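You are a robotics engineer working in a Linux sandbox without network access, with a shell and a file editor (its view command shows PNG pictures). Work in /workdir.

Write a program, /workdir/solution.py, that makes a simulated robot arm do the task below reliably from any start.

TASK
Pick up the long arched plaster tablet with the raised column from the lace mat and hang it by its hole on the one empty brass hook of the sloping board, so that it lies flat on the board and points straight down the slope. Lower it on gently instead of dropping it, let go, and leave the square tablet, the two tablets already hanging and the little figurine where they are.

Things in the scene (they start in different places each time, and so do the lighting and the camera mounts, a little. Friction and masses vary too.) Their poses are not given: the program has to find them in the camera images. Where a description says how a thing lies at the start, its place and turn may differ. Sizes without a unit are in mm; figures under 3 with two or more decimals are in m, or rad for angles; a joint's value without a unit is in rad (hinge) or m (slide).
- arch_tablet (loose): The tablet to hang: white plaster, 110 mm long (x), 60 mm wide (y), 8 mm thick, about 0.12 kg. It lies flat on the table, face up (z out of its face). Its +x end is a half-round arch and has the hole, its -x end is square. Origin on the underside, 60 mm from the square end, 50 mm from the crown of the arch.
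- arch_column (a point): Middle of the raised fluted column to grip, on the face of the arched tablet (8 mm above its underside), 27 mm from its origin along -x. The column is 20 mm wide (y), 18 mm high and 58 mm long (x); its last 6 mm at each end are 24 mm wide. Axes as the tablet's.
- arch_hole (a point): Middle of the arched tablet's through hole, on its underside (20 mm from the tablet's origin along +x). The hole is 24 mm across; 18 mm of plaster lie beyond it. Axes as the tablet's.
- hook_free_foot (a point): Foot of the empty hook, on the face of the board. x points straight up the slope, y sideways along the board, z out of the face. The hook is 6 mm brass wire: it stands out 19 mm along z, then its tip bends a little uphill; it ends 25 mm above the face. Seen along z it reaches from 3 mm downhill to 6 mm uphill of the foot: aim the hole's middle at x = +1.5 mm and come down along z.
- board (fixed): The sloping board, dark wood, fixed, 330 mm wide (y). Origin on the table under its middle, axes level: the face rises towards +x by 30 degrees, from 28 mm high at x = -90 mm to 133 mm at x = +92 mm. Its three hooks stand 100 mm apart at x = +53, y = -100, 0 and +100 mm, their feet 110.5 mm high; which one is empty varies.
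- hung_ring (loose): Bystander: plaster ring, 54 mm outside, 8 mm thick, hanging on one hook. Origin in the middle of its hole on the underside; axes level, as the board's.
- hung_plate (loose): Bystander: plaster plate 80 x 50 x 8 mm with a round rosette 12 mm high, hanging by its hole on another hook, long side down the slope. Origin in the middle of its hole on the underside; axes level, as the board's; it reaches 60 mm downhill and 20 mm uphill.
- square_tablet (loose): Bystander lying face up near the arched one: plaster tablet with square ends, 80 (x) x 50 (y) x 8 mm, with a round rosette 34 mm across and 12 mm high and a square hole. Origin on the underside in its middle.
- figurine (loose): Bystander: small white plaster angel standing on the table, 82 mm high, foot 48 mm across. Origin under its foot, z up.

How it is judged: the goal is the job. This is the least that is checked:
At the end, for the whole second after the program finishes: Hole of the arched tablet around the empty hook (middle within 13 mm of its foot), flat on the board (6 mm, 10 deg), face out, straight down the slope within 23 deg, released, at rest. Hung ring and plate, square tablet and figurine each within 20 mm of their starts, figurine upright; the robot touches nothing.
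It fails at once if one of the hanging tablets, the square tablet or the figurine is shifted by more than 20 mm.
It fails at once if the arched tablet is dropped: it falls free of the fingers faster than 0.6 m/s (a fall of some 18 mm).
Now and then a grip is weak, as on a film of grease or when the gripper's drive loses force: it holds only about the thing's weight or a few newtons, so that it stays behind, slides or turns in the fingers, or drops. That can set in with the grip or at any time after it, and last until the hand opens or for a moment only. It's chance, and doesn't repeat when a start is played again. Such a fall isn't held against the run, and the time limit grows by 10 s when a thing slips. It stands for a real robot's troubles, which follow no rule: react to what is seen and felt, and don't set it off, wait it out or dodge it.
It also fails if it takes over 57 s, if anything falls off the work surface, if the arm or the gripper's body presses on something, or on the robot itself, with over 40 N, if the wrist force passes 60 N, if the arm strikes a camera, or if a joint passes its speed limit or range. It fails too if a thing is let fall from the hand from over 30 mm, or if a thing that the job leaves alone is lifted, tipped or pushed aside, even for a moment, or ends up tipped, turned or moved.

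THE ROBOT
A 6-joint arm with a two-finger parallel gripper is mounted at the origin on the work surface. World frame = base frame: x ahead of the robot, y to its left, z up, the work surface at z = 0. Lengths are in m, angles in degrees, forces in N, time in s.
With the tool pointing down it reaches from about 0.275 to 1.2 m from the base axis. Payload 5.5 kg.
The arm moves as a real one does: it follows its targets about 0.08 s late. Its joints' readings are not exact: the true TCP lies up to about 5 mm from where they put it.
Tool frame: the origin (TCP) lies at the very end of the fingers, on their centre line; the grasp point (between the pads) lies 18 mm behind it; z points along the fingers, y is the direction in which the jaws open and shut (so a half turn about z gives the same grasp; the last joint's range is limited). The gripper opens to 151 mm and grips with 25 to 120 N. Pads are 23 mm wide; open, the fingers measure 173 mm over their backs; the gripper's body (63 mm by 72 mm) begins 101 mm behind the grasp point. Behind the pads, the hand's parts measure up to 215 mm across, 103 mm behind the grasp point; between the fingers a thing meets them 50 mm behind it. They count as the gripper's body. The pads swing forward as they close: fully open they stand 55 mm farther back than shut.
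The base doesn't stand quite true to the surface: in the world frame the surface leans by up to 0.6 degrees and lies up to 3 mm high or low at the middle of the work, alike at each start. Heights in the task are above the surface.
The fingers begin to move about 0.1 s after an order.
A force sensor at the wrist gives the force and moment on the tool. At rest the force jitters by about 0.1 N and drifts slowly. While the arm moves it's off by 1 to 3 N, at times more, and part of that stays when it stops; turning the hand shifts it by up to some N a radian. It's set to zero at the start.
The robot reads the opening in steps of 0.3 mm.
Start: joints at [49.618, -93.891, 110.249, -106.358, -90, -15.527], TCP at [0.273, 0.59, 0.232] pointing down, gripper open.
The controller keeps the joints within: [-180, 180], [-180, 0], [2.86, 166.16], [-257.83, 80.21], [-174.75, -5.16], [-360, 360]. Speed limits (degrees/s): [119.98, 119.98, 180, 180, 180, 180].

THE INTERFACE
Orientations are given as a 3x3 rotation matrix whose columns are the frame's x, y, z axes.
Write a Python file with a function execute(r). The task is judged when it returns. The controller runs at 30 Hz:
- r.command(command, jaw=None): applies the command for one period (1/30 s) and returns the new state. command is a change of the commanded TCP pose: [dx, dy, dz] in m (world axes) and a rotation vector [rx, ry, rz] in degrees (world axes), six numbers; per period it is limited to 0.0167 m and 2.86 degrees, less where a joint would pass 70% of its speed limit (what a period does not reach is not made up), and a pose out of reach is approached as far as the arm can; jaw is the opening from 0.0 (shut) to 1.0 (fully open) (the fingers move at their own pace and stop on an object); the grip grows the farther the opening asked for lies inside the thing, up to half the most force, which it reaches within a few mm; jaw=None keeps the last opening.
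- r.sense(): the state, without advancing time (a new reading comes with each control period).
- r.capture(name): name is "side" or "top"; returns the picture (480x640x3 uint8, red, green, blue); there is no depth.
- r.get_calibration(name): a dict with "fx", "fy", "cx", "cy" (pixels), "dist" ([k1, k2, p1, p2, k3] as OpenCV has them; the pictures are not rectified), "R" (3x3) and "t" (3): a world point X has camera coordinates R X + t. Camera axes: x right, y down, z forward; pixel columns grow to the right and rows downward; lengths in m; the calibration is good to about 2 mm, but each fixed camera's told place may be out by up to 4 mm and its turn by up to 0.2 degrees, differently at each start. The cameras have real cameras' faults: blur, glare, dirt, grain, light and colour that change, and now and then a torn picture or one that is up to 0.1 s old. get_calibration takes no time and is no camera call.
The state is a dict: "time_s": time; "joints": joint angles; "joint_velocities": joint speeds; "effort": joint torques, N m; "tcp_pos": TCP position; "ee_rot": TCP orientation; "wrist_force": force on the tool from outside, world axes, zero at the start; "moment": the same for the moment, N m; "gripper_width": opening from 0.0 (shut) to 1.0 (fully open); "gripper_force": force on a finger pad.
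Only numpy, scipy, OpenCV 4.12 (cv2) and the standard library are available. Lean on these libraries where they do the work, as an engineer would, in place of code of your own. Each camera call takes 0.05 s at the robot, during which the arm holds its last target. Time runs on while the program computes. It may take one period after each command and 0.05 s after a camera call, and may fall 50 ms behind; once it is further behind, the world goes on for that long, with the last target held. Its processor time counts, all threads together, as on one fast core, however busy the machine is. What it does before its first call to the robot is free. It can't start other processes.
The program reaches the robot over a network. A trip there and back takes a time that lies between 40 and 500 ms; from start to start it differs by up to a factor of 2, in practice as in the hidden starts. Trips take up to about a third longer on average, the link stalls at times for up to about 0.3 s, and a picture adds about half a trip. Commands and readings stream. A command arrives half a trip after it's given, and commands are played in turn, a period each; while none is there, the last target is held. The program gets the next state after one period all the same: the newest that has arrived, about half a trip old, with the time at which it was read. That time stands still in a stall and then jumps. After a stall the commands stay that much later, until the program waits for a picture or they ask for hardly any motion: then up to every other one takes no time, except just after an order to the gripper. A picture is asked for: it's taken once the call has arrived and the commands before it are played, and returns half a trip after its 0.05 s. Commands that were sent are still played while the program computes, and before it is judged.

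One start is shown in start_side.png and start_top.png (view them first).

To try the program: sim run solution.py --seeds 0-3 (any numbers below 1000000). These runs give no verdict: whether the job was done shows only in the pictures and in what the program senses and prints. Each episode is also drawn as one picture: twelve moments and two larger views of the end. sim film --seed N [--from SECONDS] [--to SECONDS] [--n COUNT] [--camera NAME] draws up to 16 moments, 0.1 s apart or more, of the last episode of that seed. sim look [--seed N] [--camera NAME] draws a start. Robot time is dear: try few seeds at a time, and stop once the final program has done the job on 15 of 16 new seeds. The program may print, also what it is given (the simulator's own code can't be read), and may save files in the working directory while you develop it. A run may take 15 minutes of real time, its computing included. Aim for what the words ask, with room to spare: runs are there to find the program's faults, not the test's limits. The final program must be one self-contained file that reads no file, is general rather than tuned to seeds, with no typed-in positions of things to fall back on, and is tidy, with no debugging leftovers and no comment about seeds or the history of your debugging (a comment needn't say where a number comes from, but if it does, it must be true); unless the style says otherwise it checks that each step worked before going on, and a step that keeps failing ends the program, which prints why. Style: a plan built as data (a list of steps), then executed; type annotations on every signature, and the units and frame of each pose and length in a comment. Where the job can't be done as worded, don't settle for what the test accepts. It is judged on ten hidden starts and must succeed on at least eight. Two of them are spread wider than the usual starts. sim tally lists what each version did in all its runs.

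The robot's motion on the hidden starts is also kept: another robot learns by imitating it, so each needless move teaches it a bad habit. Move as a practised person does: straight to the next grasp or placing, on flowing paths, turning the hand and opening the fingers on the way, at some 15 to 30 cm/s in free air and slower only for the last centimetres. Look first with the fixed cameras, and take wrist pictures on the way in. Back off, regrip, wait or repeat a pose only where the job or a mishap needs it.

View /workdir/start_side.png

View /workdir/start_top.png

```bash
cd /workdir; ls -la; sim --help; nproc; python3 -c "import cv2,scipy,numpy;print(cv2.__version__,scipy.__version__,numpy.__version__)"
```

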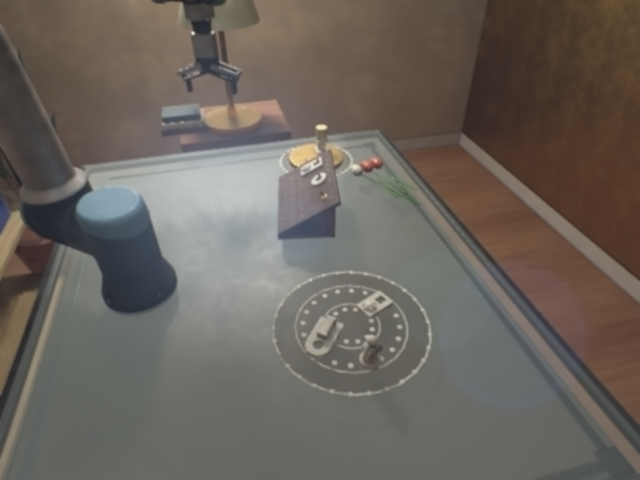

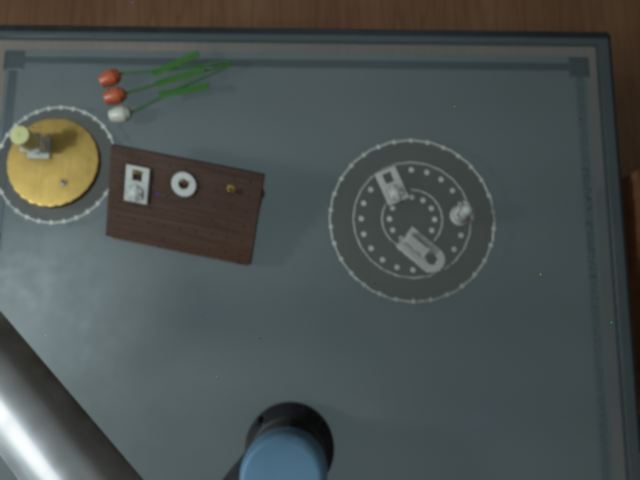

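```text
total 532
drwxr-xr-x  3 agent agent   4096 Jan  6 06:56 .
drwxr-xr-x 23 root  root    4096 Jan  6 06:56 ..
drwxr-xr-x  2 agent agent   4096 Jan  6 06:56 pics
-rw-r--r--  1 agent agent 288266 Jan  1  1970 start_side.png
-rw-r--r--  1 agent agent 240921 Jan  1  1970 start_top.png
usage: sim [-h] {run,look,film,tally} ...

positional arguments:
  {run,look,film,tally}

options:
  -h, --help            show this help message and exit
4
4.12.0 1.16.1 2.3.5
```

```bash
cd /workdir; for c in run look film tally; do sim $c --help; done; ls pics; sim look --seed 1; ls pics
```

```text
usage: sim run [-h] [--seeds SEEDS] [--film] program

positional arguments:
  program

options:
  -h, --help     show this help message and exit
  --seeds SEEDS
  --film
usage: sim look [-h] [--seed SEED] [--camera CAMERA]

options:
  -h, --help       show this help message and exit
  --seed SEED
  --camera CAMERA
usage: sim film [-h] [--seed SEED] [--from START] [--to STOP] [--n N]
                [--camera CAMERA]

options:
  -h, --help       show this help message and exit
  --seed SEED
  --from START
  --to STOP
  --n N
  --camera CAMERA
usage: sim tally [-h] [program]

positional arguments:
  program

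options:
  -h, --help  show this help message and exit
picture: /workdir/pics/look_1.png
look_1.png
```

View /workdir/pics/look_1.png

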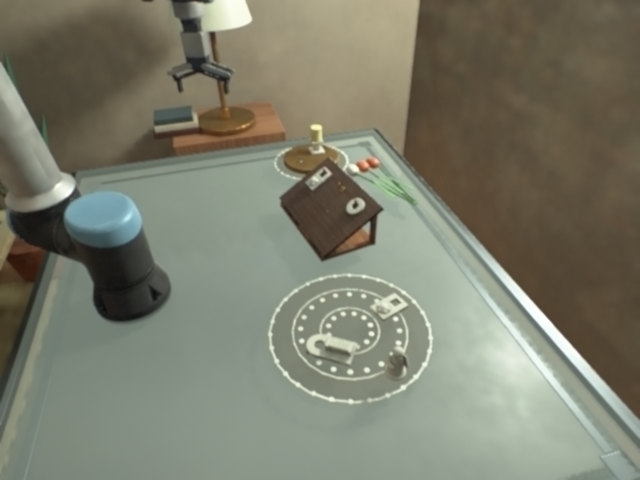

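```bash
cd /workdir; mkdir -p data; cat > grab.py <<'E'
import numpy as np, pickle, time, os
def execute(r):
    d={'cal':{n:r.get_calibration(n) for n in('top','side')},'top':[],'side':[],'s':r.sense()}
    for i in range(3):
        for n in('top','side'):
            d[n].append(r.capture(n)); print(n,r.sense()['time_s'])
    k=len(os.listdir('/workdir/data'))
    pickle.dump(d,open(f'/workdir/data/g{k}_{time.time():.0f}.pkl','wb'))
    print(k,d['cal'],d['s'])
E
sim run grab.py --seeds 0-1; ls data pics
```

```text
seed 0: ran (3.77 s)
  peaks (forces smoothed over 0.04 s; joint_speed as a share of its limit): {'wrist_N': 0.04, 'joint_speed': 0.0}
  printed:
    top 0.2667
    side 0.6583
    top 1.0917
    side 1.5083
    top 1.8833
    side 2.325
    1 {'top': {'fx': 606.52, 'fy': 605.8133333333333, 'cx': 315.26, 'cy': 224.84666666666666, 'dist': array([0., 0., 0., 0., 0.]), 'R': array([[-0.02234912, -0.99974505,  0.00321748],
           [-0.97847613,  0.02121305, -0.20526684],
           [ 0.20514625, -0.00773576, -0.97870076]]), 't': array([-0.0397822 ,  0.50430032,  1.26804018])}, 'side': {'fx': 439.52, 'fy': 439.52, 'cx': 319.5, 'cy': 239.5, 'dist': array([-0.05,  0.06,  0.  ,  0.  ,  0.  ]), 'R': array([[ 0.96890661, -0.2472725 ,  0.00873437],
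           [-0.14656055, -0.60200518, -0.7849266 ],
           [ 0.1993489 ,  0.75924046, -0.61952719]]), 't': array([-0.49632842,  0.11447876,  1.13331902])}} {'time_s': 0.0, 'joints': array([  49.61808317,  -93.8906165 ,  110.24865931, -106.35813322,
            -90.00014051,  -15.5273315 ]), 'joint_velocities': array([ 0.05128691, -0.02783472, -0.07734883, -0.04246694, -0.04385218,
           -0.01216135]), 'effort': array([-4.40070585e-02, -4.01326681e+01, -4.73317184e+01, -4.56118244e+00,
            1.93006184e-02,  1.50457305e-03]), 'tcp_pos': array([0.2732203 , 0.58980506, 0.23200967]), 'ee_rot': array([[ 4.20316726e-01,  9.07377457e-01,  2.89043308e-06],
           [ 9.07377457e-01, -4.20316726e-01, -3.86881565e-07],
           [ 8.63849757e-07,  2.78532661e-06, -1.00000000e+00]]), 'wrist_force': array([0., 0., 0.]), 'moment': array([-3.32794513e-05, -4.68252512e-04,  2.83250814e-04]), 'gripper_force': 0.0, 'gripper_width': 0.9995888594164458}
seed 1: ran (2.84 s)
  peaks (forces smoothed over 0.04 s; joint_speed as a share of its limit): {'wrist_N': 0.04, 'joint_speed': 0.0}
  printed:
    top 0.175
    side 0.4083
    top 0.6833
    side 0.9333
    top 1.225
    side 1.4667
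    0 {'top': {'fx': 606.52, 'fy': 605.8133333333333, 'cx': 315.26, 'cy': 224.84666666666666, 'dist': array([0., 0., 0., 0., 0.]), 'R': array([[-0.03828769, -0.9992625 , -0.00291872],
           [-0.97654912,  0.03803636, -0.2119081 ],
           [ 0.21186283, -0.00526319, -0.97728524]]), 't': array([-0.0183858 ,  0.50321821,  1.29000353])}, 'side': {'fx': 439.52, 'fy': 439.52, 'cx': 319.5, 'cy': 239.5, 'dist': array([-0.05,  0.06,  0.  ,  0.  ,  0.  ]), 'R': array([[ 0.9632957 , -0.26764671, -0.02065517],
           [-0.18385678, -0.60174253, -0.77724039],
           [ 0.19559674,  0.75250991, -0.62886465]]), 't': array([-0.4853662 ,  0.13839822,  1.13358645])}} {'time_s': 0.0, 'joints': array([  49.61816531,  -93.89054123,  110.24854477, -106.35821498,
            -90.00011731,  -15.52711425]), 'joint_velocities': array([-0.01813642,  0.02110389, -0.06254203, -0.00486297,  0.14933128,
            0.07543495]), 'effort': array([-4.31711554e-02, -4.01377228e+01, -4.73298106e+01, -4.56060998e+00,
            2.35601946e-02,  3.55230707e-03]), 'tcp_pos': array([0.27322047, 0.5898069 , 0.23201035]), 'ee_rot': array([[ 4.20318866e-01,  9.07376466e-01,  3.95049602e-06],
           [ 9.07376466e-01, -4.20318866e-01,  1.48453346e-06],
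           [ 3.00749873e-06,  2.96060970e-06, -1.00000000e+00]]), 'wrist_force': array([0., 0., 0.]), 'moment': array([0.00542731, 0.003618  , 0.00204507]), 'gripper_force': 0.0, 'gripper_width': 0.9995888594164458}
2 run
data:
g0_1799218659.pkl
g1_1799218661.pkl

pics:
look_1.png
```

```bash
cd /workdir; mv data/g1_* data/s0.pkl; mv data/g0_* data/s1.pkl
cat > grab.py <<'E'
import numpy as np, pickle
def execute(r):
    d={'cal':{n:r.get_calibration(n) for n in('top','side')},'top':[],'side':[],'s':r.sense()}
    for i in range(2):
        for n in('top','side'):
            d[n].append(r.capture(n))
    pickle.dump(d,open('/workdir/data/new.pkl','wb')); print(r.sense()['time_s'])
E
for s in 2 3 4 5 6 7 8 9 10 11; do sim run grab.py --seeds $s | grep -A1 printed|tail -1; mv data/new.pkl data/s$s.pkl; done
cat > mont.py <<'E'
import pickle,cv2,numpy as np
for n in('top','side'):
    im=[pickle.load(open(f'data/s{s}.pkl','rb'))[n][0] for s in range(12)]
    M=np.vstack([np.hstack(im[i*3:i*3+3]) for i in range(4)])
    cv2.imwrite(f'pics/m_{n}.png',M[:,:,::-1])
E
python3 mont.py
```

View /workdir/pics/m_top.png

View /workdir/pics/m_side.png

```text
    1.1917
    1.275
    0.975
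    1.675
    0.9333
    0.9083
    1.1583
    1.1833
    1.125
    1.45
```

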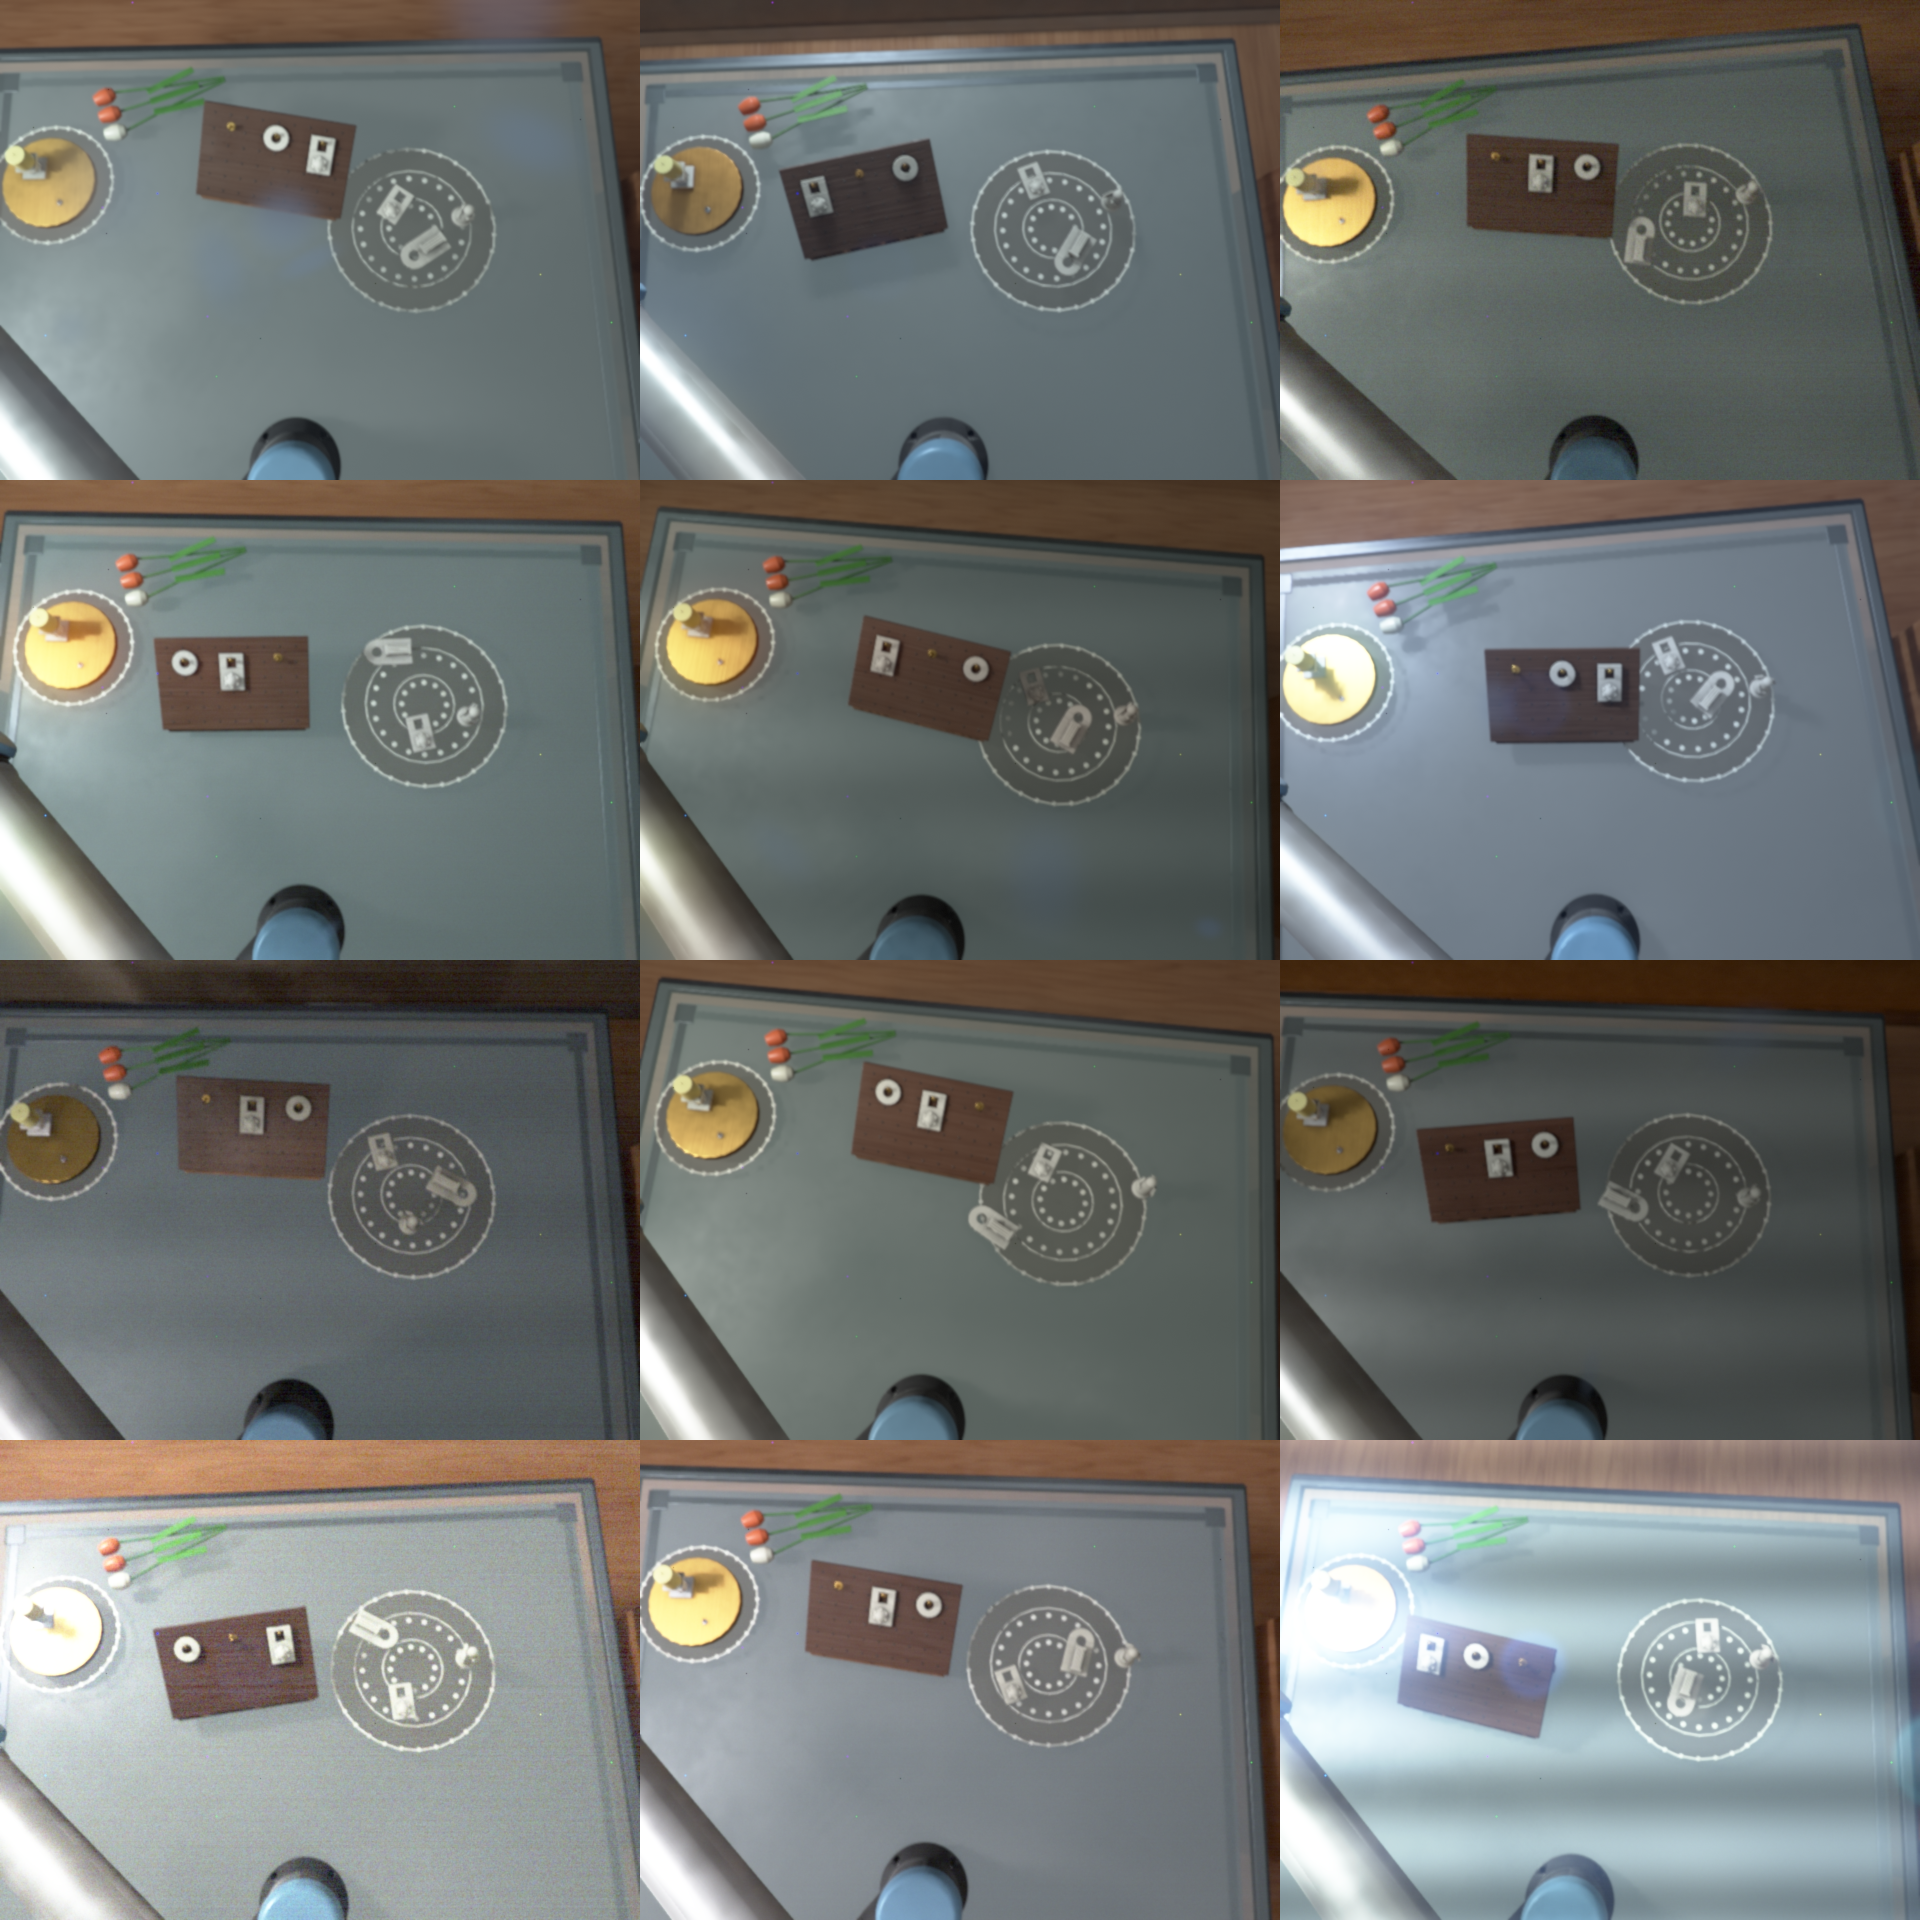

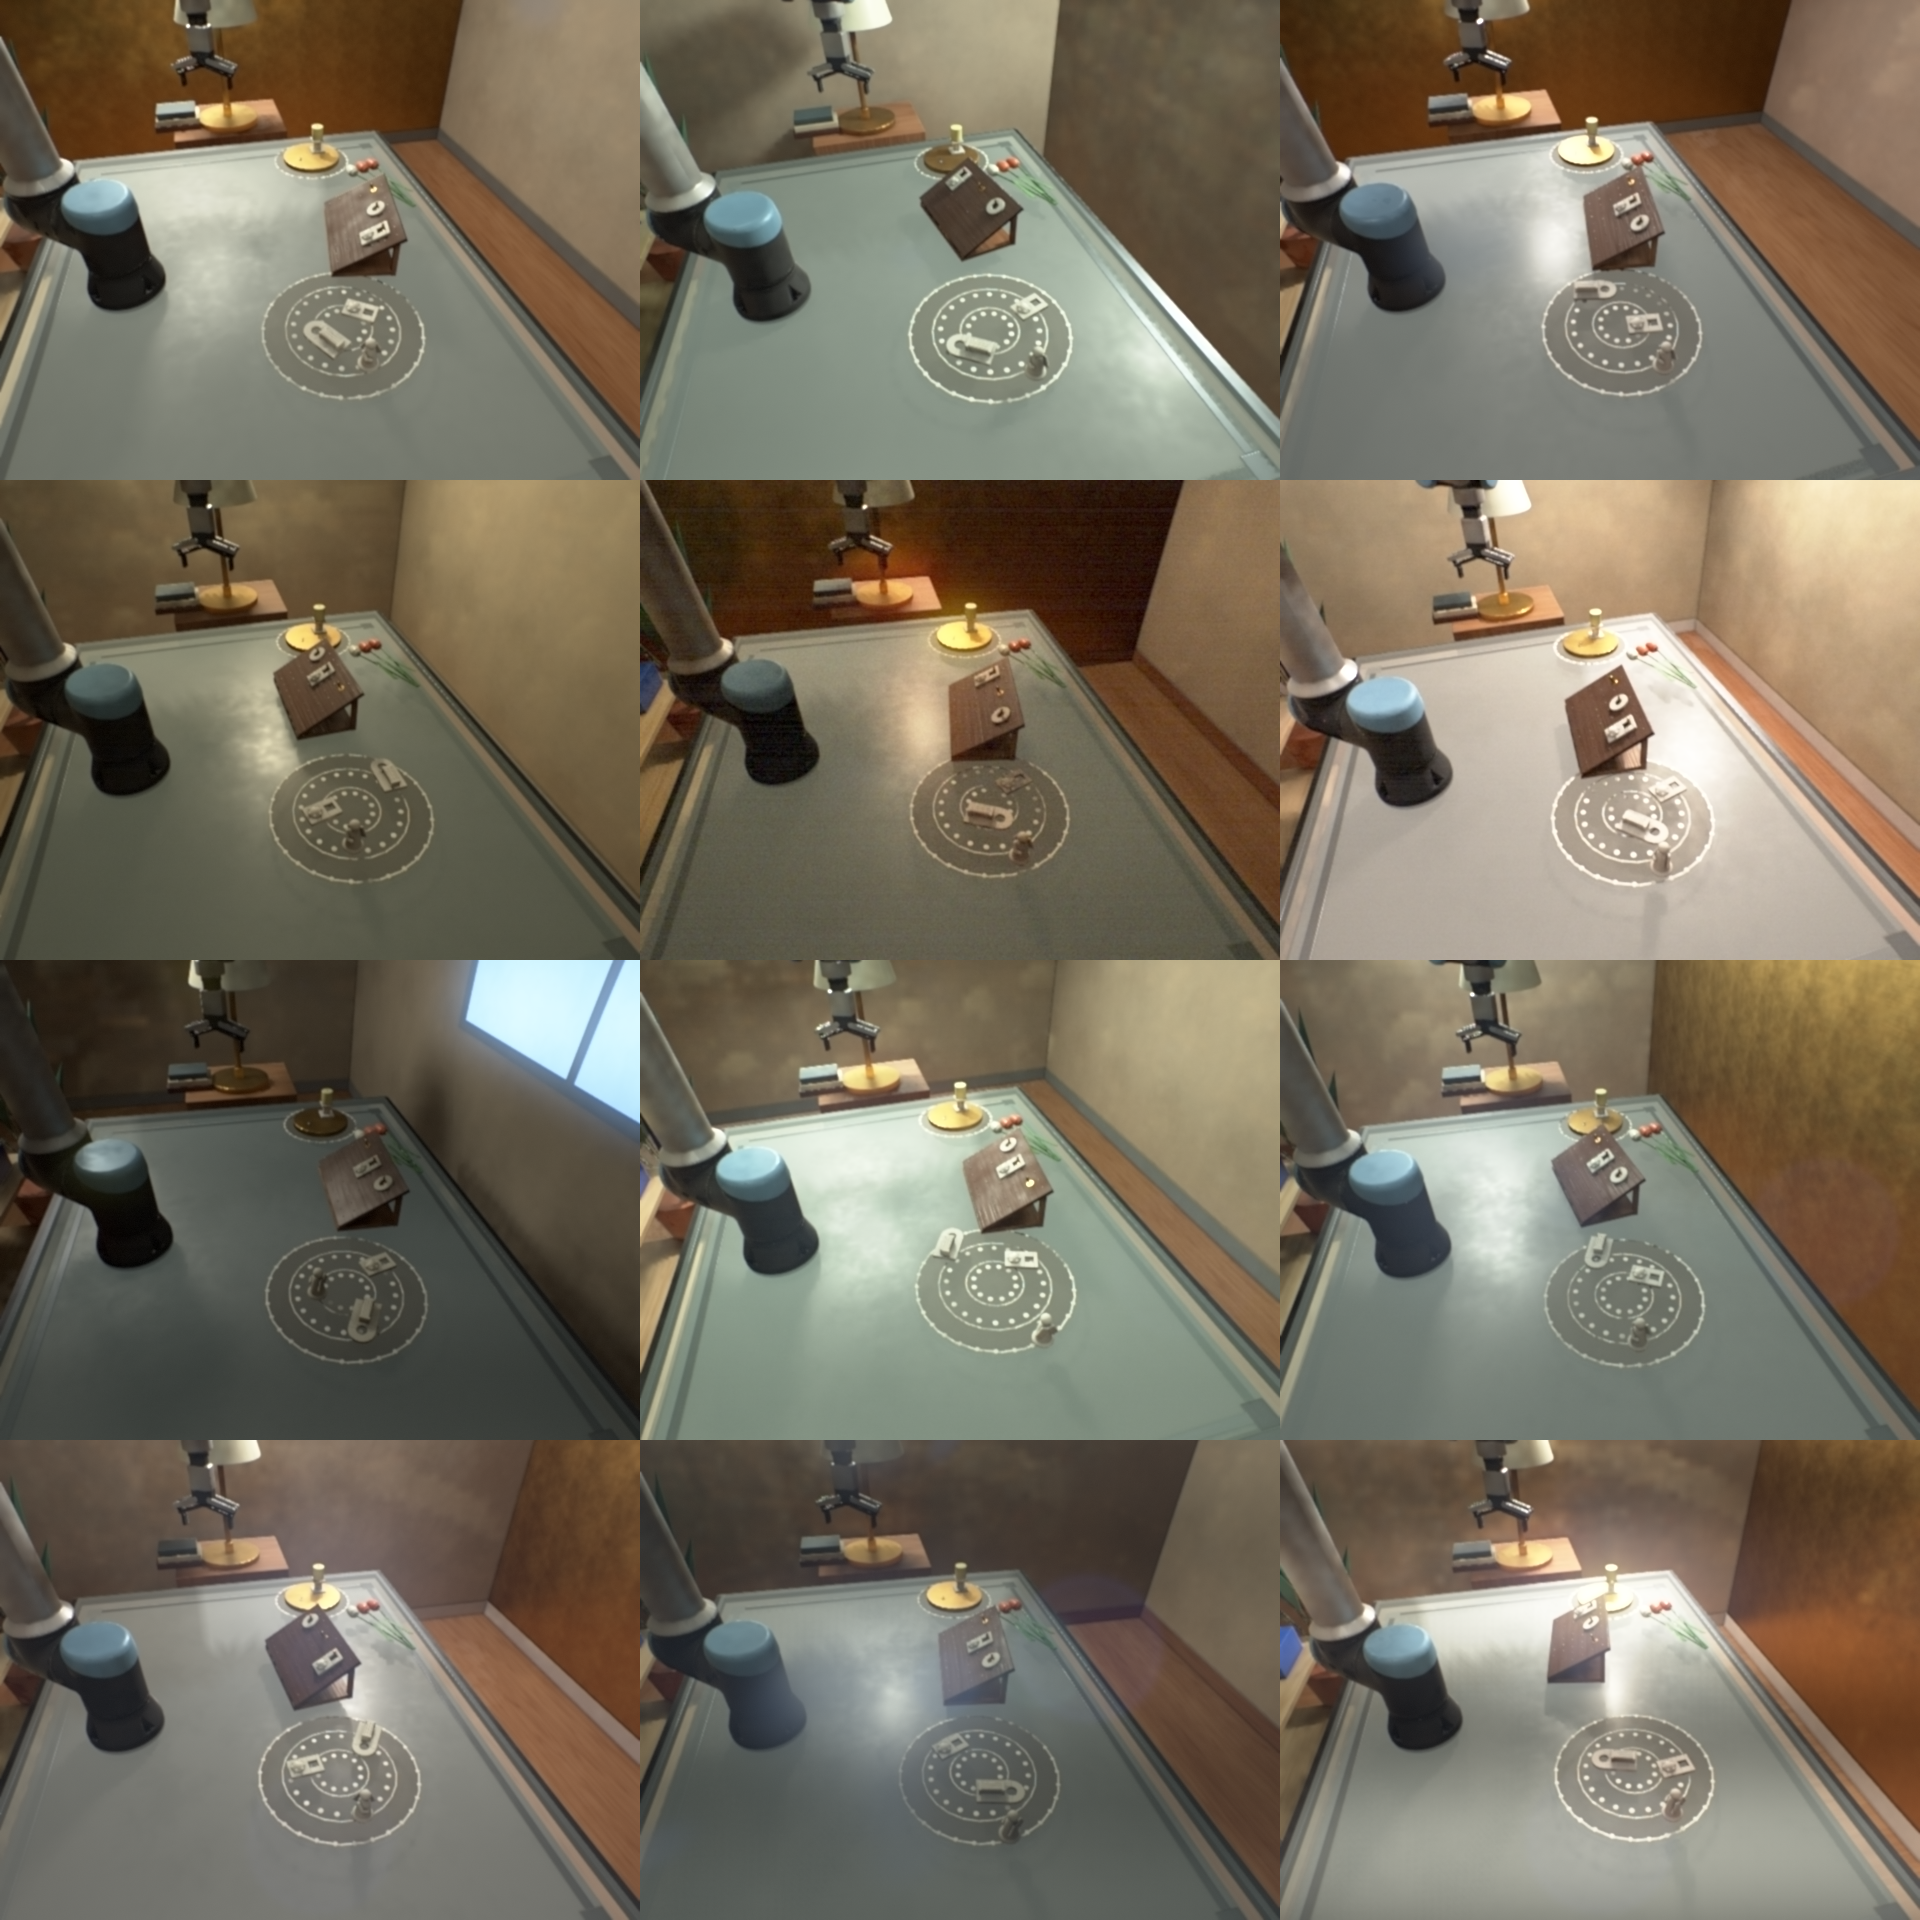

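```bash
cd /workdir; cat > rect.py <<'E'
import pickle,cv2,numpy as np
def proj(c,P):
    X=P@c['R'].T+c['t']; x=X[...,0]/X[...,2]; y=X[...,1]/X[...,2]; r2=x*x+y*y; k=1+c['dist'][0]*r2+c['dist'][1]*r2*r2
    return np.stack([c['fx']*x*k+c['cx'],c['fy']*y*k+c['cy']],-1)
rows=[]
for s in range(6):
    d=pickle.load(open(f'data/s{s*2}.pkl','rb')); r=[]
    for n in('top','side'):
        c=d['cal'][n]; print(n,-c['R'].T@c['t'])
        X,Y=np.meshgrid(np.arange(.72,.3,-.001),np.arange(-.02,-.48,-.001),indexing='ij')
        u=proj(c,np.stack([X,Y,X*0+.008],-1)).astype('f4')
        r.append(cv2.remap(np.mean(d[n],0).astype('u1'),u[...,0],u[...,1],cv2.INTER_CUBIC))
    rows.append(np.hstack(r))
cv2.imwrite('pics/r.png',np.vstack([np.hstack(rows[i*2:i*2+2]) for i in range(3)])[:,:,::-1])
d=pickle.load(open(f'data/s10.pkl','rb'))
a=cv2.resize(np.mean(d['top'],0).astype('u1')[100:320,150:510],None,fx=5,fy=5,interpolation=cv2.INTER_CUBIC)
d=pickle.load(open(f'data/s5.pkl','rb'))
b=cv2.resize(np.mean(d['side'],0).astype('u1')[170:410,180:540],None,fx=5,fy=5,interpolation=cv2.INTER_CUBIC)
cv2.imwrite('pics/z.png',np.vstack([a,b])[:,:,::-1])
E
python3 rect.py
```

View /workdir/pics/r.png

View /workdir/pics/z.png

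```text
top [ 0.23242304 -0.04066055  1.34467601]
side [ 0.27174806 -0.91427321  0.79631449]
top [ 0.22708819 -0.01279552  1.37025576]
side [ 0.2670089  -0.89684929  0.83180772]
top [ 0.21805908 -0.04351309  1.37161392]
side [ 0.28700863 -0.92603918  0.82502932]
top [ 0.25436894 -0.04476497  1.3596534 ]
side [ 0.27273058 -0.9155262   0.80800678]
top [ 0.24836325 -0.02068331  1.36140345]
side [ 0.28693089 -0.9113175   0.83348768]
top [ 0.25303448 -0.03854283  1.37717156]
side [ 0.28900817 -0.89694743  0.83388343]
```

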